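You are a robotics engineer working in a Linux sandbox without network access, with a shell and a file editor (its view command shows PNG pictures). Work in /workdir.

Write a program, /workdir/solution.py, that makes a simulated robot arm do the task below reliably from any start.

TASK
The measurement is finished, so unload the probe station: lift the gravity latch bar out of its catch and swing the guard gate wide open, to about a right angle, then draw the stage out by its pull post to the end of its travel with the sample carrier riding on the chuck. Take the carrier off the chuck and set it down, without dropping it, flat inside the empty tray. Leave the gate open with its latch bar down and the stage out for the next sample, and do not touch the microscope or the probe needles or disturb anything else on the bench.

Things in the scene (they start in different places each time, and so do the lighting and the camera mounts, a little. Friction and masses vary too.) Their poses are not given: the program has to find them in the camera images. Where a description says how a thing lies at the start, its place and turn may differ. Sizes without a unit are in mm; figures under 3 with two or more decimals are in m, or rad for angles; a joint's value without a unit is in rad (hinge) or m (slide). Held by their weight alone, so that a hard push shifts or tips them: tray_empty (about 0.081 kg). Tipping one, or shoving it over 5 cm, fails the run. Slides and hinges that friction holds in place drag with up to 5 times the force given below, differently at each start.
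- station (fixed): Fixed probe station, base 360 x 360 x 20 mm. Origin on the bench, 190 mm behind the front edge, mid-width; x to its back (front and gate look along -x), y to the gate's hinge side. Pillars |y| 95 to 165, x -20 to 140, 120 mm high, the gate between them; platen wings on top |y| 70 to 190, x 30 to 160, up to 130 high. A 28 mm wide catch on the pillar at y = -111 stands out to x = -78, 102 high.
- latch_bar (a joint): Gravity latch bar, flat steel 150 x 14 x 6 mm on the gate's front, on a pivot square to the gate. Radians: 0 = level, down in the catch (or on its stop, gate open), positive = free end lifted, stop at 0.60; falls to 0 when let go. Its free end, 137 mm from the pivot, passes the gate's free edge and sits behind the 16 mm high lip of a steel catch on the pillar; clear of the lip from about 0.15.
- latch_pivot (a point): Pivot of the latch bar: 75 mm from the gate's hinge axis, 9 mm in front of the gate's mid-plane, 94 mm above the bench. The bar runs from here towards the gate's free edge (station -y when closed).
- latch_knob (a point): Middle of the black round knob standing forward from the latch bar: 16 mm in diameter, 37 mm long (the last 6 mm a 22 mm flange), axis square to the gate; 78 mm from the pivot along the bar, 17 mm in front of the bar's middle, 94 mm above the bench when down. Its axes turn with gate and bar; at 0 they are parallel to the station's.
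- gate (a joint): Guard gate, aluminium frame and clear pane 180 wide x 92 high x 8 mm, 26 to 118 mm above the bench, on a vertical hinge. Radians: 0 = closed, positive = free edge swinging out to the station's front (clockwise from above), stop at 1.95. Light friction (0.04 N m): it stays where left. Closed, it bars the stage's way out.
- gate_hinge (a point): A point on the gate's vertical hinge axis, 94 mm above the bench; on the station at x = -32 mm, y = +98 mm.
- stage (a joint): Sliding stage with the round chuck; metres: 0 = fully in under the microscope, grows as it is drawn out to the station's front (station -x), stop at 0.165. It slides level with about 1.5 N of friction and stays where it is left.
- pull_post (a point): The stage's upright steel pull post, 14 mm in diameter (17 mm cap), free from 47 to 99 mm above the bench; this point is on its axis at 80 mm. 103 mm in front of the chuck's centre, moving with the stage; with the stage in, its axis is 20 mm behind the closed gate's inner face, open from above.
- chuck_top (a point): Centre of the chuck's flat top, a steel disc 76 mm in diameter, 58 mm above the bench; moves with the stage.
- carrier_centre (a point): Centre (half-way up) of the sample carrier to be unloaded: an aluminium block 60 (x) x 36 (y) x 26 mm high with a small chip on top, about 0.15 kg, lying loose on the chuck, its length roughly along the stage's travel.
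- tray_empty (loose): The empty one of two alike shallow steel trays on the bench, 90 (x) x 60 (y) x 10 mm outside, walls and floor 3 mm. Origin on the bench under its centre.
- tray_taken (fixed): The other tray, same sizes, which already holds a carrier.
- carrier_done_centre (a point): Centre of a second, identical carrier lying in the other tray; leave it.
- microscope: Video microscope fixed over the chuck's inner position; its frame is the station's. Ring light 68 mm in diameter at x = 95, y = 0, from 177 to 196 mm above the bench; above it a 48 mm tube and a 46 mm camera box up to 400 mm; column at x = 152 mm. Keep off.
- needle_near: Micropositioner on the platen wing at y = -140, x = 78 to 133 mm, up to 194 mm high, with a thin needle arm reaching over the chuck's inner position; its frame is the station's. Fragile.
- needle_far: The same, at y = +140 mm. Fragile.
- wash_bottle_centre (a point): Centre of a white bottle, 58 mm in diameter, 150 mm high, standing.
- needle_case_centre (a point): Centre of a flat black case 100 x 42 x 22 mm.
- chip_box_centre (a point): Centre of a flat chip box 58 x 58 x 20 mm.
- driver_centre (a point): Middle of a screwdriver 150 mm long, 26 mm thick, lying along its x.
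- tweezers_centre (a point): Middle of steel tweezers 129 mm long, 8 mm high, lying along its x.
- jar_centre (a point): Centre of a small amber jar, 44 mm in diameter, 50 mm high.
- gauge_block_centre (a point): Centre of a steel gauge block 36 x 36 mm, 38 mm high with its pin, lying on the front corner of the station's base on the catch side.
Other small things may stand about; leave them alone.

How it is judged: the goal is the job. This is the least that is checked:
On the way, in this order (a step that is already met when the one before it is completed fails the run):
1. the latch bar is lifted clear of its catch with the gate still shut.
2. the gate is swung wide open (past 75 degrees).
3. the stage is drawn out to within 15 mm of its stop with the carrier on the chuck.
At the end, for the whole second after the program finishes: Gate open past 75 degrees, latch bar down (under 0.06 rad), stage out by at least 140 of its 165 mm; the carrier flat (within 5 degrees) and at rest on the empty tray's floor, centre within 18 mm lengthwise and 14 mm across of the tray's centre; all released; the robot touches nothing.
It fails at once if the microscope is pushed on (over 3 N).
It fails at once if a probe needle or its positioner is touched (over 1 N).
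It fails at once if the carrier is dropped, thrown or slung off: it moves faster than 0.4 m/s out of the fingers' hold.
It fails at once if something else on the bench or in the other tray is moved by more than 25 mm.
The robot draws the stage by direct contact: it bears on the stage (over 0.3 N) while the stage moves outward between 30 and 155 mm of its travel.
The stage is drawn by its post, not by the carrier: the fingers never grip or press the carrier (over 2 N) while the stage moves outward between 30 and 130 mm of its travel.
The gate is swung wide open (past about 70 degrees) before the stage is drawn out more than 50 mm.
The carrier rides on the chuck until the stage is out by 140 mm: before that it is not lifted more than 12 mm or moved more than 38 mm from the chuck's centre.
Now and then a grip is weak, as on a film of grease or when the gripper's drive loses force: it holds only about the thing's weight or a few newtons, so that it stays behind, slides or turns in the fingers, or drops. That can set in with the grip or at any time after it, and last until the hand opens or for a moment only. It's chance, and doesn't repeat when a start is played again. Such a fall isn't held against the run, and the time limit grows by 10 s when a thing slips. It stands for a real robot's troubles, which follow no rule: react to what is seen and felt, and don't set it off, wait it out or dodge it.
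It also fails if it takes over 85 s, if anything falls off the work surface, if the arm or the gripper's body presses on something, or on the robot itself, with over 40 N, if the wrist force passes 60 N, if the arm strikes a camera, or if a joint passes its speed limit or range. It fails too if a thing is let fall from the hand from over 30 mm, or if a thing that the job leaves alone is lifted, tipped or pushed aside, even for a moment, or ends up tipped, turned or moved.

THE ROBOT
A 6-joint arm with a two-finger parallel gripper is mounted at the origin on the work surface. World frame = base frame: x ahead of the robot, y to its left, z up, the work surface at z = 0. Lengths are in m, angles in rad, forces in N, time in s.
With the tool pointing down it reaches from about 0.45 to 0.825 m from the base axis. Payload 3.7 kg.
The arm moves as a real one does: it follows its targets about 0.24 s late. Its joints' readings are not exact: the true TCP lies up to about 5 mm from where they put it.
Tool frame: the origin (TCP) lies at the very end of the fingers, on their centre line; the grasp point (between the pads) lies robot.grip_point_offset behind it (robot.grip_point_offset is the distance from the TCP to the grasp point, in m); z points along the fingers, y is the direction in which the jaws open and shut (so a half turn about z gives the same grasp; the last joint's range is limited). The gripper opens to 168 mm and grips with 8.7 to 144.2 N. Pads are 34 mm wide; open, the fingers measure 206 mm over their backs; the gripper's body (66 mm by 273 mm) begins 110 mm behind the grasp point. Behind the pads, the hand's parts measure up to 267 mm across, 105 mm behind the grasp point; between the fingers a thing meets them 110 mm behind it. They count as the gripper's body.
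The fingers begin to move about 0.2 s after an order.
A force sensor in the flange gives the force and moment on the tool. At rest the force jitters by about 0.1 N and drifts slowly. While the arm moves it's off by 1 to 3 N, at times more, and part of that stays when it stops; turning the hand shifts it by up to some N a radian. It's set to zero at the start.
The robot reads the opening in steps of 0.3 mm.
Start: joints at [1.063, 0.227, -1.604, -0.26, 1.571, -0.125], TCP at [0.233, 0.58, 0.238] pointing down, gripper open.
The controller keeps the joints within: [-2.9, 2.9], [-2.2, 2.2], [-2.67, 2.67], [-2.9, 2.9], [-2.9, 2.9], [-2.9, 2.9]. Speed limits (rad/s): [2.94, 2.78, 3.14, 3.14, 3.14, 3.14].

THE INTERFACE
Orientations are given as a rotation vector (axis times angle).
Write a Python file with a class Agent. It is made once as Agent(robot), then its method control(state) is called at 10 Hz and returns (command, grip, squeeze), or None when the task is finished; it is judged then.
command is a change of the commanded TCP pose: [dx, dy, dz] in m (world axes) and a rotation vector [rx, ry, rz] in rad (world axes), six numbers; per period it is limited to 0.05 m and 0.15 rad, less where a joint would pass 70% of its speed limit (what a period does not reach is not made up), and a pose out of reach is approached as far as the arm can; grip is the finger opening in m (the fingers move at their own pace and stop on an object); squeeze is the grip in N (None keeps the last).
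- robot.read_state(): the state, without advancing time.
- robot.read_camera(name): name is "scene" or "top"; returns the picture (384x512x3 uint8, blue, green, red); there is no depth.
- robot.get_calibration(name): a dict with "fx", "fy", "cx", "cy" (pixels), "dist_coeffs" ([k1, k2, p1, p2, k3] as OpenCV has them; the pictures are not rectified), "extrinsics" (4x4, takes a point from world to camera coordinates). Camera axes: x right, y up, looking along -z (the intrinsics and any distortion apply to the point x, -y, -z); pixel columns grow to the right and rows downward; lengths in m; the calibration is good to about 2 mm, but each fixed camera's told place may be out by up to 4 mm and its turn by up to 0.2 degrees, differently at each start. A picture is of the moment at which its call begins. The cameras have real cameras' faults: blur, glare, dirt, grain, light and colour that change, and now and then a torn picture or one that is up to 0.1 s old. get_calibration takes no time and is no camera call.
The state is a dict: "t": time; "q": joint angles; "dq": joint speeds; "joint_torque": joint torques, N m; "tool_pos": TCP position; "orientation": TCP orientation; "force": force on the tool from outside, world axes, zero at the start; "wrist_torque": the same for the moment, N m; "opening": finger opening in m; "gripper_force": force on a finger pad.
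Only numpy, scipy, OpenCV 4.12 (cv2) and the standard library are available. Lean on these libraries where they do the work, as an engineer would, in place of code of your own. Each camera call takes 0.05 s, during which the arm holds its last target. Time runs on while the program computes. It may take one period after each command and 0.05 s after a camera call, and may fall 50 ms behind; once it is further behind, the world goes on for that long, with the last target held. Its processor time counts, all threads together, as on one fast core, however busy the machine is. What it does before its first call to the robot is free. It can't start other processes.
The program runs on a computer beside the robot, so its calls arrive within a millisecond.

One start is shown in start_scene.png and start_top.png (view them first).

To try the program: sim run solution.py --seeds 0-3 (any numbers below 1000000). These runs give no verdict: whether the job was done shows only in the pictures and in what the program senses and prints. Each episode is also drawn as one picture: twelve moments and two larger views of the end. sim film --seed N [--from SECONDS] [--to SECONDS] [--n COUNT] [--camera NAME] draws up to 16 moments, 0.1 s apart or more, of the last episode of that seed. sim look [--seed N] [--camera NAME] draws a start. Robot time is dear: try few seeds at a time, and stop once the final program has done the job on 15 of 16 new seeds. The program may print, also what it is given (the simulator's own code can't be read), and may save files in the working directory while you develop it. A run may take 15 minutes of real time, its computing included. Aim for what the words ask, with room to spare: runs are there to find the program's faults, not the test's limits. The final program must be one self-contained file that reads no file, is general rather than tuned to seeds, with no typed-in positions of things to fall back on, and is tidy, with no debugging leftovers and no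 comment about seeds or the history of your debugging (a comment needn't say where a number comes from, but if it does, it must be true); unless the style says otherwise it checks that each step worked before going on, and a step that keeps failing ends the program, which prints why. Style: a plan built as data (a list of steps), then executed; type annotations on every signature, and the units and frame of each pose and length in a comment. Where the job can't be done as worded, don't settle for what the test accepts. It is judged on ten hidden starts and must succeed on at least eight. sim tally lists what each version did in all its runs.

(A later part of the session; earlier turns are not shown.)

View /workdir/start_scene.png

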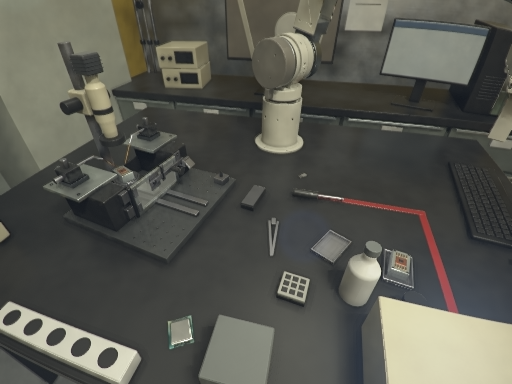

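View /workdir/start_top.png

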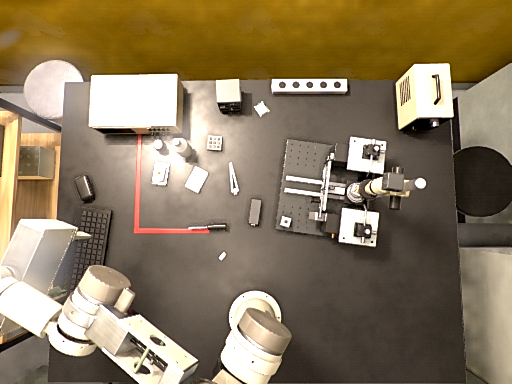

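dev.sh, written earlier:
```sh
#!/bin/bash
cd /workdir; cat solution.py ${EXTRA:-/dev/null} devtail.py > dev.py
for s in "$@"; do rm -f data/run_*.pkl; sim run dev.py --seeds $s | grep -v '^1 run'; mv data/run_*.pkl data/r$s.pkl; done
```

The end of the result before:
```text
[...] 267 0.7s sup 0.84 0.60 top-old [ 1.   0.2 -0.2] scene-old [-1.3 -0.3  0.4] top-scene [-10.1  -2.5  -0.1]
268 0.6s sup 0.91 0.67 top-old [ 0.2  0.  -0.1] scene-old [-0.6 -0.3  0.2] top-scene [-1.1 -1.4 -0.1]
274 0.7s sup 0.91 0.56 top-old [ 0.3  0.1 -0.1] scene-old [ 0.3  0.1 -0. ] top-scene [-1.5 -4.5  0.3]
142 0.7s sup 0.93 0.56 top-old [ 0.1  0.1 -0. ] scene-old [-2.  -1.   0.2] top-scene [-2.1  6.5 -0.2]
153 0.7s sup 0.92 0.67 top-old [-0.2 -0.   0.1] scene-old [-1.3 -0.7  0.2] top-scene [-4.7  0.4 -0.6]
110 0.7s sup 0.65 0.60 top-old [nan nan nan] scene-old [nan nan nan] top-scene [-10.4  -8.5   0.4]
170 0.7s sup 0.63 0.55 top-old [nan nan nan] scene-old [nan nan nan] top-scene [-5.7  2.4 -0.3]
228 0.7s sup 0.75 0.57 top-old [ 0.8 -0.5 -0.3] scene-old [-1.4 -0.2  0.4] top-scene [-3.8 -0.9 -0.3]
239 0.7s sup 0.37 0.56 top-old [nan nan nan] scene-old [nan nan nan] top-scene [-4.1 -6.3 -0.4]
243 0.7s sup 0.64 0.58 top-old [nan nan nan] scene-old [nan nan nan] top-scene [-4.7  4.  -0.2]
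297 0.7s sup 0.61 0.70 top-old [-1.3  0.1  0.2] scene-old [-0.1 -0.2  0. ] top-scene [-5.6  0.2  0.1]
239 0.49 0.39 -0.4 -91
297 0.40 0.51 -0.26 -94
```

```bash
cd /workdir && cat -n solution.py | sed -n 1,560p
```

```bash
cd /workdir && cat -n solution.py | sed -n 560,900p
```

```bash
cd /workdir && cat -n solution.py | sed -n 900,1300p; cat ed.py dev.sh ends.py; sim tally
```

```text
     1	"""Unload the probe station: unlatch and open the gate, draw the stage, move the carrier.
     2	
     3	The cameras find the station, the trays and the bottle. Three light touches on the gate then
     4	tie the station to the arm's own readings. The job is the list PLAN; each step checks its own
     5	result, and names the recovery and the step to go on from if it fails.
     6	
     7	Units: m, rad, s, N. Frames (all with z up from the bench):
     8	  world    the robot's base.
     9	  station  x to the station's back, y to the hinge side.
    10	  gate     origin on the hinge; parallel to the station when the gate is shut.
    11	  tray, carrier  origin under the centre, x along the length.
    12	The hand always points down. Its heading is the world yaw of the tool's x axis, so the jaws
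    13	close square to the heading.
    14	"""
    15	from __future__ import annotations
    16	
    17	from dataclasses import dataclass, replace
    18	from itertools import product
    19	from typing import Any, Callable, Generator, Iterator, Optional
    20	
    21	import cv2
    22	import numpy as np
    23	from scipy.ndimage import map_coordinates
    24	from scipy.optimize import least_squares
    25	from scipy.spatial.transform import Rotation
    26	
    27	Array = np.ndarray
    28	Area = tuple[float, float, float, float]  # x0, x1, y0, y1 (m, world)
    29	cv2.setNumThreads(1)
    30	
    31	# ---- The station (m; station frame unless said otherwise) ----
    32	HINGE = np.array([-0.032, 0.098, 0.0])
    33	GATE_TOP = 0.118
    34	BAR_FRONT = -0.012  # gate frame, x of the latch bar's front face
    35	PIVOT_Y = -0.075  # gate frame
    36	KNOB_ARM = 0.078  # from the pivot along the bar
    37	BAR_REACH = 0.137  # from the pivot to the bar's free end
    38	KNOB_HEIGHT = 0.094
    39	KNOB_WIDTH = 0.022  # over the flange, which is what the pads hold
    40	POST_X = -0.008  # with the stage in
    41	POST_WIDTH = 0.014
    42	STAGE_TRAVEL = 0.165
    43	CHUCK_OUT_X = -0.070  # the chuck's centre with the stage out
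    44	CHUCK_TOP, CHUCK_RADIUS = 0.058, 0.038
    45	BASE_TOP = 0.020
    46	BASE_CENTRE_X, BASE_HALF_SIZE = -0.010, 0.180
    47	# The microscope's ring light and the two needle positioners, each as x, y, radius.
    48	KEEP_OFF = [(0.095, 0.0, 0.034), (0.105, 0.140, 0.040), (0.105, -0.140, 0.040)]
    49	KEEP_OFF_MARGIN = 0.030
    50	
    51	# ---- Things on the bench (m) ----
    52	CARRIER_LENGTH, CARRIER_WIDTH, CARRIER_HEIGHT = 0.060, 0.036, 0.026
    53	CHIP_HEIGHT = 0.027  # above the carrier's underside
    54	TRAY_FLOOR = 0.003
    55	TRAY_INSIDE = np.array([0.042, 0.027])  # half sizes
    56	BOTTLE_RADIUS, BOTTLE_HEIGHT = 0.029, 0.150
    57	
    58	# ---- The robot ----
    59	PERIOD = 0.1  # s
    60	MAX_SHIFT = 0.048  # m per period, within what the controller takes
    61	DOWN = np.array([0.0, 0.0, -1.0])
    62	PAD_HALF_WIDTH = 0.017  # m, along the heading
    63	SHUT_HALF_THICKNESS = 0.0185  # m, of the two fingers shut together, as a touch finds it
    64	BODY_HALF_SIZE = np.array([0.033, 0.137])  # m, along and across the heading
    65	LOAD_RADIUS = 0.052  # m, of the fingers and the carrier about the TCP, at most
    66	REACH = 0.825  # m from the base
    67	LOW_REACH = 0.40  # m from the base; nearer than this, the elbow is close to its limit at CARRY_HEIGHT
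    68	WRIST_RANGE = 2.7  # rad, of the last joint, with a margin
    69	
    70	# ---- Choices ----
    71	WORK_AREA = (0.2, 0.85, -0.45, 0.65)  # x0, x1, y0, y1 (m, world): where loose things are looked for
    72	TRAVEL_HEIGHT = 0.185  # m, TCP above the bench: a held carrier clears the bottle
    73	HOVER_HEIGHT = 0.140  # m, TCP above the bench: the fingers clear the gate
    74	EXIT_HEIGHT = 0.128  # m, TCP above the bench: a held carrier clears the pull post
    75	EXIT_X = -0.250  # m, station frame: a held carrier is past the pull post
    76	CARRY_HEIGHT = 0.078  # m, TCP above the bench: a held carrier clears the small things
    77	KNOB_GRIP_DEPTH = 0.017  # m, TCP below the knob's axis
    78	POST_GRIP_HEIGHT = 0.075  # m, TCP above the bench
    79	CARRIER_GRIP_HEIGHT = 0.014  # m, TCP above the carrier's underside: clear of the tray's rim
    80	LATCH_LIFT = 0.31  # rad
    81	GATE_OPEN = 1.62  # rad
    82	TOUCH_STANDOFF = 0.015  # m, more than the cameras' and the arm's errors together
    83	TOUCH_FORCE = 2.5  # N
    84	BUMP_FORCE = 30.0  # N
    85	GIVE_RATE = 2e-5  # m per N and period by which the hand gives way to a side load
    86	GIVE_DEADBAND = 1.5  # N
    87	ATTEMPTS = 4  # per step
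    88	# How much farther out (m) the arm reads than each camera sees; measured in trial placings.
    89	TOP_REACH_BIAS, SCENE_REACH_BIAS = 0.005, 0.003
    90	EDGE_SLOPE = 1500.0  # grey levels per m at which an edge counts half
    91	
    92	
    93	class StepFailed(Exception):
    94	    """A step's own check did not pass; the message says why."""
    95	
    96	
    97	# ======================================================================== geometry and vision
    98	
    99	def wrap(angle: float, period: float = 2 * np.pi) -> float:
   100	    """The angle (rad) brought within half a period (rad) of zero."""
   101	    return (angle + period / 2) % period - period / 2
   102	
   103	
   104	@dataclass(frozen=True)
   105	class Frame:
   106	    """An upright frame on the bench: origin x, y (m, world), yaw (rad, about world z)."""
   107	    x: float
   108	    y: float
   109	    yaw: float
   110	
   111	    def turn(self, vectors: Any) -> Array:
   112	        """Vectors (..., 3) from this frame's axes to the world's."""
   113	        c, s = np.cos(self.yaw), np.sin(self.yaw)
   114	        return np.asarray(vectors, float) @ np.array([[c, s, 0], [-s, c, 0], [0, 0, 1]])
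   115	
   116	    def to_world(self, points: Any) -> Array:
   117	        """Points (..., 3; m) from this frame to the world."""
   118	        return self.turn(points) + [self.x, self.y, 0]
   119	
   120	    def to_local(self, points: Any) -> Array:
   121	        """Points (..., 3; m) from the world to this frame."""
   122	        return Frame(0, 0, -self.yaw).turn(np.asarray(points, float) - [self.x, self.y, 0])
   123	
   124	    def shifted(self, offset: Array) -> Frame:
   125	        """This frame moved by an offset (m, world)."""
   126	        return Frame(self.x + offset[0], self.y + offset[1], self.yaw)
   127	
   128	
   129	@dataclass(frozen=True)
   130	class Outline:
   131	    """Level edges of a thing: sample points (n, 3; m) and unit normals (n, 3) towards
   132	    the darker side, both in the thing's own frame."""
   133	    points: Array
   134	    normals: Array
   135	
   136	    @staticmethod
   137	    def rectangles(*boxes: tuple[float, float, float, float, float]) -> Outline:
   138	        """Outline of bright rectangles, each (x0, x1, y0, y1, z) in m."""
   139	        points, normals = [], []
   140	        for x0, x1, y0, y1, z in boxes:
   141	            corners = np.array([[x0, y0, z], [x1, y0, z], [x1, y1, z], [x0, y1, z]])
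   142	            for a, b in zip(corners, np.roll(corners, -1, axis=0)):
   143	                length = np.linalg.norm(b - a)
   144	                count = max(int(length / 0.003), 3)
   145	                points.append(a + np.outer(np.linspace(0, 1, count + 2)[1:-1], b - a))
   146	                normals.append(np.tile(np.cross(b - a, [0, 0, 1]) / length, (count, 1)))
   147	        return Outline(np.vstack(points), np.vstack(normals))
   148	
   149	    def __add__(self, other: Outline) -> Outline:
   150	        return Outline(np.vstack([self.points, other.points]), np.vstack([self.normals, other.normals]))
   151	
   152	    @staticmethod
   153	    def disc(radius: float, z: float) -> Outline:
   154	        """Outline of a bright disc about the origin (m)."""
   155	        angles = np.linspace(0, 2 * np.pi, 60, endpoint=False)
   156	        normals = np.c_[np.cos(angles), np.sin(angles), np.zeros_like(angles)]
   157	        return Outline(radius * normals + [0, 0, z], normals)
   158	
   159	
   160	class View:
   161	    """One camera's picture (median of several, against grain and tears) and calibration."""
   162	
   163	    def __init__(self, pictures: list[Array], calibration: dict[str, Any]) -> None:
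   164	        self.cal = calibration
   165	        self.image = np.median(pictures, axis=0).astype(np.float32)
   166	        self.grey = self.image.mean(axis=2)
   167	        self.extrinsics = np.asarray(calibration["extrinsics"], float)
   168	        self.centre = np.linalg.inv(self.extrinsics)[:3, 3]  # m, world
   169	
   170	    def at_height(self, frame: Frame, z: float, new_z: float) -> Frame:
   171	        """Where a thing seen at a frame (world) and height z (m) is if its height is new_z (m)."""
   172	        offset = np.array([frame.x, frame.y]) - self.centre[:2]
   173	        return frame.shifted(offset * (z - new_z) / (self.centre[2] - z))
   174	
   175	    def project(self, points: Array) -> Array:
   176	        """Pixels (..., 2) of points (..., 3; m, world)."""
   177	        cal = self.cal
   178	        p = points @ self.extrinsics[:3, :3].T + self.extrinsics[:3, 3]
   179	        x, y = -p[..., 0] / p[..., 2], p[..., 1] / p[..., 2]
   180	        k1, k2, p1, p2, k3 = cal["dist_coeffs"]
   181	        r2 = np.minimum(x * x + y * y, 2.0)
   182	        radial = 1 + r2 * (k1 + r2 * (k2 + r2 * k3))
   183	        u = x * radial + 2 * p1 * x * y + p2 * (r2 + 2 * x * x)
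   184	        v = y * radial + 2 * p2 * x * y + p1 * (r2 + 2 * y * y)
   185	        return np.stack([cal["fx"] * u + cal["cx"], cal["fy"] * v + cal["cy"]], axis=-1)
   186	
   187	    def sample(self, layer: Array, points: Array) -> Array:
   188	        """A picture-sized layer's values at points (rows, columns, 3; m, world)."""
   189	        pixels = self.project(points).astype(np.float32)
   190	        return cv2.remap(layer, pixels, None, cv2.INTER_LINEAR, borderMode=cv2.BORDER_REPLICATE)
   191	
   192	
   193	def plane(x0: float, x1: float, y0: float, y1: float, z: float, step: float) -> Array:
   194	    """A level grid of points (rows along y, columns along x, 3); all lengths in m."""
   195	    x, y = np.meshgrid(np.arange(x0, x1 + step / 2, step), np.arange(y0, y1 + step / 2, step))
   196	    return np.stack([x, y, np.full_like(x, z)], axis=-1)
   197	
   198	
   199	def search(view: View, outlines: list[Outline], grid: Array, yaws: Array, count: int = 1,
   200	           allowed: Optional[Array] = None) -> list[tuple[float, Frame]]:
   201	    """The best few separate places (score 0..1, world frame) for a thing, over the yaws (rad) and
   202	    the allowed points of a grid (m, world). Each of its outlines lies at one height."""
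   203	    step = grid[0, 1, 0] - grid[0, 0, 0]
   204	    half = int(max(np.linalg.norm(o.points[:, :2], axis=1).max() for o in outlines) / step) + 2
   205	    scores = np.zeros((len(yaws),) + grid.shape[:2], np.float32)
   206	    for outline in outlines:
   207	        flat = view.sample(view.grey, grid * [1, 1, 0] + [0, 0, outline.points[0, 2]])
   208	        flat = cv2.GaussianBlur(flat, (0, 0), 0.8)
   209	        slope = np.dstack([cv2.Sobel(flat, cv2.CV_32F, 1, 0), cv2.Sobel(flat, cv2.CV_32F, 0, 1)])
   210	        slope /= np.linalg.norm(slope, axis=2, keepdims=True) + 8 * EDGE_SLOPE * step
   211	        for score, yaw in zip(scores, yaws):
   212	            turned = Frame(0, 0, yaw)
   213	            cells = np.round(turned.turn(outline.points) / step).astype(int) + half
   214	            kernel = np.zeros((2 * half + 1, 2 * half + 1, 2), np.float32)
   215	            np.add.at(kernel, (cells[:, 1], cells[:, 0]), -turned.turn(outline.normals)[:, :2])
   216	            kernel /= len(cells) * len(outlines)
   217	            for k in range(2):
   218	                score += cv2.filter2D(slope[..., k], -1, kernel[..., k], borderType=cv2.BORDER_CONSTANT)
   219	    best, best_yaw = scores.max(axis=0), yaws[scores.argmax(axis=0)]
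   220	    if allowed is not None:
   221	        best[~allowed] = -1.0
   222	    found = []
   223	    for _ in range(count):
   224	        _, score, _, (col, row) = cv2.minMaxLoc(best)
   225	        found.append((score, Frame(grid[row, col, 0], grid[row, col, 1], best_yaw[row, col])))
   226	        cv2.circle(best, (col, row), int(0.8 * half), -1.0, -1)
   227	    return found
   228	
   229	
   230	def refine(view: View, outline: Outline, frame: Frame) -> Frame:
   231	    """The frame (world) that lays the outline on the picture's nearest edges."""
   232	    smooth = cv2.GaussianBlur(view.grey, (0, 0), 0.6)
   233	    for reach in (2.0, 1.5, 1.2):  # pixels
   234	        points = frame.to_world(outline.points)
   235	        pixels = view.project(points)
   236	        along = view.project(points + 1e-3 * frame.turn(np.cross(outline.normals, [0, 0, 1]))) - pixels
   237	        normals = along[:, ::-1] * [1, -1] / np.linalg.norm(along, axis=1, keepdims=True)
   238	        outward = view.project(points + 1e-3 * frame.turn(outline.normals)) - pixels
   239	        normals *= np.sign((normals * outward).sum(axis=1))[:, None]
   240	        offsets = np.linspace(-reach, reach, 21)
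   241	        line = pixels[:, None] + normals[:, None] * offsets[:, None]
   242	        inner, outer = (map_coordinates(smooth, (line + side * normals[:, None]).T[::-1], order=1).T
   243	                        for side in (-0.5, 0.5))
   244	        fall = np.maximum(inner - outer, 0) ** 3 + 1e-6
   245	        edges = pixels + normals * ((fall * offsets).sum(axis=1) / fall.sum(axis=1))[:, None]
   246	        contrast = np.cbrt(fall.max(axis=1))
   247	        weights = np.minimum(contrast / (np.median(contrast) + 1e-6), 1)
   248	
   249	        def misfit(pose: Array) -> Array:
   250	            moved = view.project(Frame(*pose).to_world(outline.points))
   251	            return weights * ((moved - edges) * normals).sum(axis=1)
   252	
   253	        frame = Frame(*least_squares(misfit, [frame.x, frame.y, frame.yaw], loss="cauchy",
   254	                                     f_scale=0.4, x_scale=0.01, max_nfev=8).x)
   255	    return frame
   256	
   257	
   258	def support(view: View, outline: Outline, frame: Frame) -> float:
   259	    """How well (-1..1) the picture shows the outline at the frame (world)."""
   260	    sides = outline.points + np.array([-0.003, 0.003])[:, None, None] * outline.normals
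   261	    inner, outer = view.sample(view.grey, frame.to_world(sides))
   262	    return float(np.mean((inner - outer) / (np.abs(inner - outer) + 0.006 * EDGE_SLOPE)))
   263	
   264	
   265	def find_nearby(view: View, outline: Outline, guess: Frame) -> Frame:
   266	    """The outline's frame (world) in this view, given a guess that is within 18 mm."""
   267	    shifts = plane(-0.018, 0.018, -0.018, 0.018, 0.0, 0.003).reshape(-1, 3)
   268	    return refine(view, outline, max((guess.shifted(s) for s in shifts), key=lambda f: support(view, outline, f)))
< truncated lines 269-313 >
..."""How far (rad) the gate is open; the station's frame (world) is as that camera has it."""
   314	    return find_along(top, GATE, lambda angle: gate_frame(station, angle), np.arange(0, 1.96, 0.005), "gate")
   315	
   316	
   317	def find_stage_travel(top: View, station: Frame) -> float:
   318	    """How far (m) the stage is out; the station's frame (world) is as that camera has it."""
   319	    return find_along(top, CHUCK, lambda out: station.shifted(station.turn([CHUCK_OUT_X + STAGE_TRAVEL - out, 0, 0])),
   320	                      np.arange(-0.010, STAGE_TRAVEL + 0.010, 0.001), "chuck")
   321	
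   322	
   323	def on_open_bench(points: Array, station: Frame) -> Array:
   324	    """Which of the points (..., 3; m, world) lie before the station."""
   325	    return station.to_local(points)[..., 0] < BASE_CENTRE_X - BASE_HALF_SIZE - 0.025
   326	
   327	
   328	def find_empty_tray(views: dict[str, View], station: Frame) -> tuple[str, Frame]:
   329	    """The camera that shows the empty tray, and the tray's frame (world) as it has it: the thing
   330	    that is tray-shaped, plain inside, and has no chip on it in either view. The scene camera
   331	    serves where glare blinds the top one."""
   332	    grid = plane(*WORK_AREA, 0.008, 0.004)
   333	    allowed = on_open_bench(grid, station) & (np.hypot(grid[..., 0], grid[..., 1]) < REACH)
   334	    for camera, least_rating in (("top", 0.55), ("scene", 0.6)):
   335	        view, rated = views[camera], []
   336	        blue = cv2.GaussianBlur(view.image[..., 0], (0, 0), 0.7)  # a carrier's orange chip is dark in it
   337	        for score, frame in search(view, [TRAY], grid, np.radians(np.arange(-90, 90, 5)), 5, allowed):
   338	            frame = refine(view, TRAY, frame)
   339	            inside = view.sample(blue, frame.to_world(plane(-0.030, 0.030, -0.016, 0.016, 0.01, 0.002)))
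   340	            near = plane(*around(frame), TRAY_FLOOR + CHIP_HEIGHT, 0.002)
   341	            middle = np.hypot(near[..., 0] - frame.x, near[..., 1] - frame.y) < 0.010
   342	            has_chip = any(chip_map(v, near)[middle].max() > 40 for v in views.values())
   343	            if not has_chip:
   344	                rated.append((score - 0.5 * (1 - inside.min() / np.percentile(inside, 75)), frame))
   345	        rating, frame = max(rated, key=lambda pair: pair[0], default=(0.0, None))
   346	        if rating > least_rating:
   347	            return camera, frame
   348	    raise StepFailed("no empty tray is to be seen")
   349	
   350	
   351	def find_bottle(views: list[View], station: Frame, tray: Frame) -> Array:
   352	    """The foot (m, world) of the bottle: where, off the station and the tray (world frames),
   353	    the views best show its two sides and its cap."""
   354	    # Points of its silhouette as height (m), radius (m) and angle (rad) from the line of sight.
   355	    body = [(z, BOTTLE_RADIUS, a) for z in (0.01, 0.035, 0.06, 0.085) for a in (-np.pi / 2, np.pi / 2)]
   356	    body += [(0.003, BOTTLE_RADIUS, a) for a in (2.4, np.pi, -2.4)]
   357	    cap = [(BOTTLE_HEIGHT, 0.014, a) for a in (-1.4, -0.7, 0.0, 0.7, 1.4)]
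   358	    feet = plane(*WORK_AREA, 0.0, 0.006).reshape(-1, 3)
   359	    feet = feet[on_open_bench(feet, station) & (np.hypot(feet[:, 0] - tray.x, feet[:, 1] - tray.y) > 0.05)]
   360	
   361	    def rate(view: View, part: list[tuple[float, float, float]]) -> Array:
   362	        ahead = (feet - view.centre) * [1, 1, 0]
   363	        ahead /= np.linalg.norm(ahead, axis=1, keepdims=True)
   364	        z, radius, angle = (np.array(column)[None, :, None] for column in zip(*part))
   365	        outward = np.cos(angle) * ahead[:, None] + np.sin(angle) * np.cross(ahead, [0, 0, 1])[:, None]
   366	        smooth = cv2.GaussianBlur(view.grey, (0, 0), 0.7)
   367	        inner, outer = (view.sample(smooth, feet[:, None] + z * [0, 0, 1] + (radius + d) * outward)
   368	                        for d in (-0.005, 0.005))
   369	        return np.abs(((inner - outer) / (np.abs(inner - outer) + 0.01 * EDGE_SLOPE)).sum(axis=1))
   370	
   371	    # Squared, so that one clear view outweighs two vague ones.
   372	    return feet[sum((rate(view, body) + rate(view, cap)) ** 2 for view in views).argmax()]
   373	
   374	
   375	def chip_map(view: View, grid: Array) -> Array:
   376	    """How much (grey levels) each point of a 2 mm grid (m, world) looks like a carrier's chip:
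   377	    an orange spot set in white."""
   378	    blue, _, red = cv2.split(cv2.GaussianBlur(view.sample(view.image, grid), (0, 0), 1.5))
   379	    square = np.ones((15, 15), np.uint8)
   380	    return np.minimum(cv2.morphologyEx(blue, cv2.MORPH_BLACKHAT, square),
   381	                      cv2.morphologyEx(red - blue, cv2.MORPH_TOPHAT, square))
   382	
   383	
   384	def find_chips(view: View, before: View, area: Area, count: int) -> list[Frame]:
   385	    """Places (world) of the clearest chips that the same camera did not show before, taking
   386	    them to be on a carrier that stands on the bench."""
   387	    grid = plane(*area, CHIP_HEIGHT, 0.002)
   388	    spots = chip_map(view, grid)
   389	    spots[cv2.dilate(chip_map(before, grid), np.ones((5, 5), np.uint8)) > 0.6 * spots] = 0
   390	    found = []
   391	    for _ in range(count):
   392	        _, peak, _, (col, row) = cv2.minMaxLoc(spots)
   393	        if peak < 12:  # grey levels
   394	            break
   395	        window = np.s_[max(row - 8, 0):row + 9, max(col - 8, 0):col + 9]
   396	        weights = np.maximum(spots[window] - 0.4 * peak, 0)
   397	        x, y, _ = np.tensordot(weights, grid[window], 2) / weights.sum()
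   398	        found.append(Frame(x, y, 0.0))
   399	        cv2.circle(spots, (col, row), 15, 0.0, -1)
   400	    return found
   401	
   402	
   403	def fit_carrier(view: View, chip: Frame, ground: float) -> tuple[float, Frame]:
   404	    """Score (-1..1) and frame (world) of the carrier under a chip from find_chips, if the
   405	    carrier stands at the height ground (m)."""
   406	    place = view.at_height(chip, CHIP_HEIGHT, ground + CHIP_HEIGHT)
   407	    face = Outline.rectangles((-CARRIER_LENGTH / 2, CARRIER_LENGTH / 2, -CARRIER_WIDTH / 2, CARRIER_WIDTH / 2,
   408	                               ground + CARRIER_HEIGHT))
   409	    yaws = np.radians(np.arange(-90, 90, 2))
   410	    scores = np.array([support(view, face, Frame(place.x, place.y, yaw)) for yaw in yaws])
   411	    weights = np.maximum(scores - scores.max() + 0.15, 0)
   412	    yaw = np.angle(weights @ np.exp(2j * yaws)) / 2
   413	    return float(scores.max()), Frame(place.x, place.y, float(yaw))
   414	
   415	
   416	# ======================================================================== motion
   417	
   418	Motion = Iterator[None]  # yields once per control period
   419	
   420	
   421	def ease(fraction: float) -> float:
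   422	    """A smooth rise from 0 to 1 over fractions 0 to 1."""
   423	    u = min(max(fraction, 0.0), 1.0)
   424	    return u * u * (3 - 2 * u)
   425	
   426	
   427	def eased(duration: float) -> list[float]:
   428	    """The eased progress (0..1) at each period of a move of that duration (s)."""
   429	    count = max(int(np.ceil(duration / PERIOD)), 2)
   430	    return [ease((i + 1) / count) for i in range(count)]
   431	
   432	
   433	def pointing_down(heading: float) -> Rotation:
   434	    """The tool's orientation (world) for a heading (rad)."""
   435	    return Rotation.from_euler("xz", [np.pi, heading])
   436	
   437	
   438	class Arm:
   439	    """Keeps the arm's targets and turns them into commands. Positions are the TCP's, in m,
   440	    world, as the arm's readings have them; headings are in rad."""
   441	
   442	    def __init__(self, state: dict[str, Any]) -> None:
   443	        self.state = state
   444	        self.grip: float = state["opening"]  # m
   445	        self.squeeze = 15.0  # N
   446	        self.held_width: Optional[float] = None  # m, of the thing that should be in the fingers
   447	        self.rest_force: Optional[Array] = None  # N, world; set while the hand gives way
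   448	        self.give = 0.0  # m, how far it has given way along the jaws
   449	        self.sent_turn = Rotation.from_rotvec(state["orientation"])
   450	        axis = self.sent_turn.apply([1, 0, 0])
   451	        self.heading = float(np.arctan2(axis[1], axis[0]))
   452	        self.target = self.sent = self.position
   453	
   454	    @property
   455	    def jaw_axis(self) -> Array:
   456	        """Unit vector (world) along which the jaws close."""
   457	        return Frame(0, 0, self.heading).turn([0, 1, 0])
   458	
   459	    @property
   460	    def position(self) -> Array:
   461	        """The TCP as read (m, world)."""
   462	        return np.array(self.state["tool_pos"])
   463	
   464	    @property
   465	    def force(self) -> Array:
   466	        """The force on the tool as read (N, world)."""
   467	        return np.array(self.state["force"])
   468	
   469	    def command(self) -> tuple[Array, float, float]:
   470	        """The change from the last commanded pose to the target, the grip and the squeeze."""
   471	        if self.rest_force is not None:
   472	            load = (self.force - self.rest_force) @ self.jaw_axis
   473	            self.give += GIVE_RATE * (load - np.clip(load, -GIVE_DEADBAND, GIVE_DEADBAND))
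   474	        position, turn = self.target + self.give * self.jaw_axis, pointing_down(self.heading)
   475	        shift = position - self.sent
   476	        shift *= MAX_SHIFT / max(np.linalg.norm(shift), MAX_SHIFT)
   477	        change = np.r_[shift, (turn * self.sent_turn.inv()).as_rotvec()]
   478	        self.sent, self.sent_turn = self.sent + shift, turn
   479	        return change, self.grip, self.squeeze
   480	
   481	    def nearest_heading(self, heading: float, position: Array, then_turn: float = 0.0) -> float:
   482	        """Of the headings half a turn apart, the nearest that the wrist can take at the
   483	        position, also after a further turn (rad)."""
   484	        swing = np.arctan2(position[1], position[0]) - np.arctan2(self.target[1], self.target[0])
   485	        nearest = wrap(heading - self.heading, np.pi)
   486	        for turn in sorted((nearest - np.pi, nearest, nearest + np.pi), key=abs):
   487	            wrist = self.state["q"][5] + swing - turn
   488	            if max(abs(wrist), abs(wrist - then_turn)) < WRIST_RANGE:
   489	                return self.heading + turn
   490	        raise StepFailed("the wrist cannot turn to the grip")
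   491	
   492	    def tick(self) -> Motion:
   493	        """One period; fails if the thing that should be in the fingers has left them."""
   494	        yield
   495	        if self.held_width is not None and self.state["opening"] < self.held_width - 0.005:
   496	            self.held_width = None
   497	            raise StepFailed("it slipped out of the fingers")
   498	
   499	    def wait(self, duration: float) -> Motion:
   500	        """Hold the targets for a duration (s)."""
   501	        for _ in range(round(duration / PERIOD)):
   502	            yield from self.tick()
   503	
   504	    def settle(self) -> Motion:
   505	        """Wait until the arm has come to rest at its target."""
   506	        for _ in range(12):
   507	            yield from self.tick()
   508	            error = np.linalg.norm(self.position - self.target)  # m
   509	            if error < 0.0018 and np.abs(self.state["dq"]).max() < 0.05:
   510	                return
   511	        if error > 0.004:
   512	            raise StepFailed("the arm does not reach its target")
   513	
   514	    def move(self, position: Array, heading: Optional[float] = None, speed: float = 0.3) -> Motion:
   515	        """Go in a straight line at a mean speed (m/s); fails if the hand bumps into something."""
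   516	        start, start_heading, rest = self.target, self.heading, self.force
   517	        turn = 0.0 if heading is None else heading - start_heading
   518	        distance = np.linalg.norm(position - start)
   519	        for progress in eased(max(distance / speed, 2.4 * np.sqrt(distance), abs(turn) / 0.9)):
   520	            self.target = start + progress * (position - start)
   521	            self.heading = start_heading + progress * turn
   522	            yield from self.tick()
   523	            if np.linalg.norm(self.force - rest) > BUMP_FORCE:
   524	                self.target = self.position - 0.003 * (position - start) / max(distance, 1e-6)
   525	                raise StepFailed("the hand bumped into something")
   526	
   527	    def creep(self, direction: Array, reach: float, speed: float,
   528	              back_off: float) -> Generator[None, None, Optional[Array]]:
   529	        """Creep along a unit direction (world) at a speed (m/s) until something resists, then
   530	        draw back by back_off (m). Returns the position of contact, or None if there is none
   531	        within the reach (m)."""
   532	        loads, end = [-self.force @ direction], self.target @ direction + reach
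   533	        for _ in range(int(reach / speed / PERIOD) + 10):
   534	            self.target = self.target + min(speed * PERIOD, end - self.target @ direction) * direction
   535	            yield from self.tick()
   536	            limit = np.median(loads) + TOUCH_FORCE
   537	            loads.append(-self.force @ direction)
   538	            empty_pads_feel_it = self.held_width is None and self.state["gripper_force"] > 0.4
   539	            if loads[-1] > limit or empty_pads_feel_it:
   540	                contact = self.position
   541	                self.target = self.target + ((contact - self.target) @ direction - back_off) * direction
   542	                yield from self.tick()
   543	                # The arm lags its target, so a real contact lasts this period; a spike does not.
   544	                if -self.force @ direction > limit or empty_pads_feel_it:
   545	                    yield from self.tick()
   546	                    return contact
   547	        return None
   548	
   549	    def touch(self, direction: Array, reach: float, speed: float,
   550	              back_off: float) -> Generator[None, None, Array]:
   551	        """As creep, but fails if nothing is felt."""
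   552	        contact = yield from self.creep(direction, reach, speed, back_off)
   553	        if contact is None:
   554	            raise StepFailed("nothing was felt where something should be")
   555	        return contact
   556	
   557	    def close_on(self, width: float, squeeze: float, give_way: bool = False) -> Motion:
   558	        """Grip with a squeeze (N); fails unless the fingers stop at about the width (m).
   559	        For a thing that is fixed to the station, give way to its side load until letting go."""
   560	        self.grip, self.squeeze = 0.0, squeeze
```

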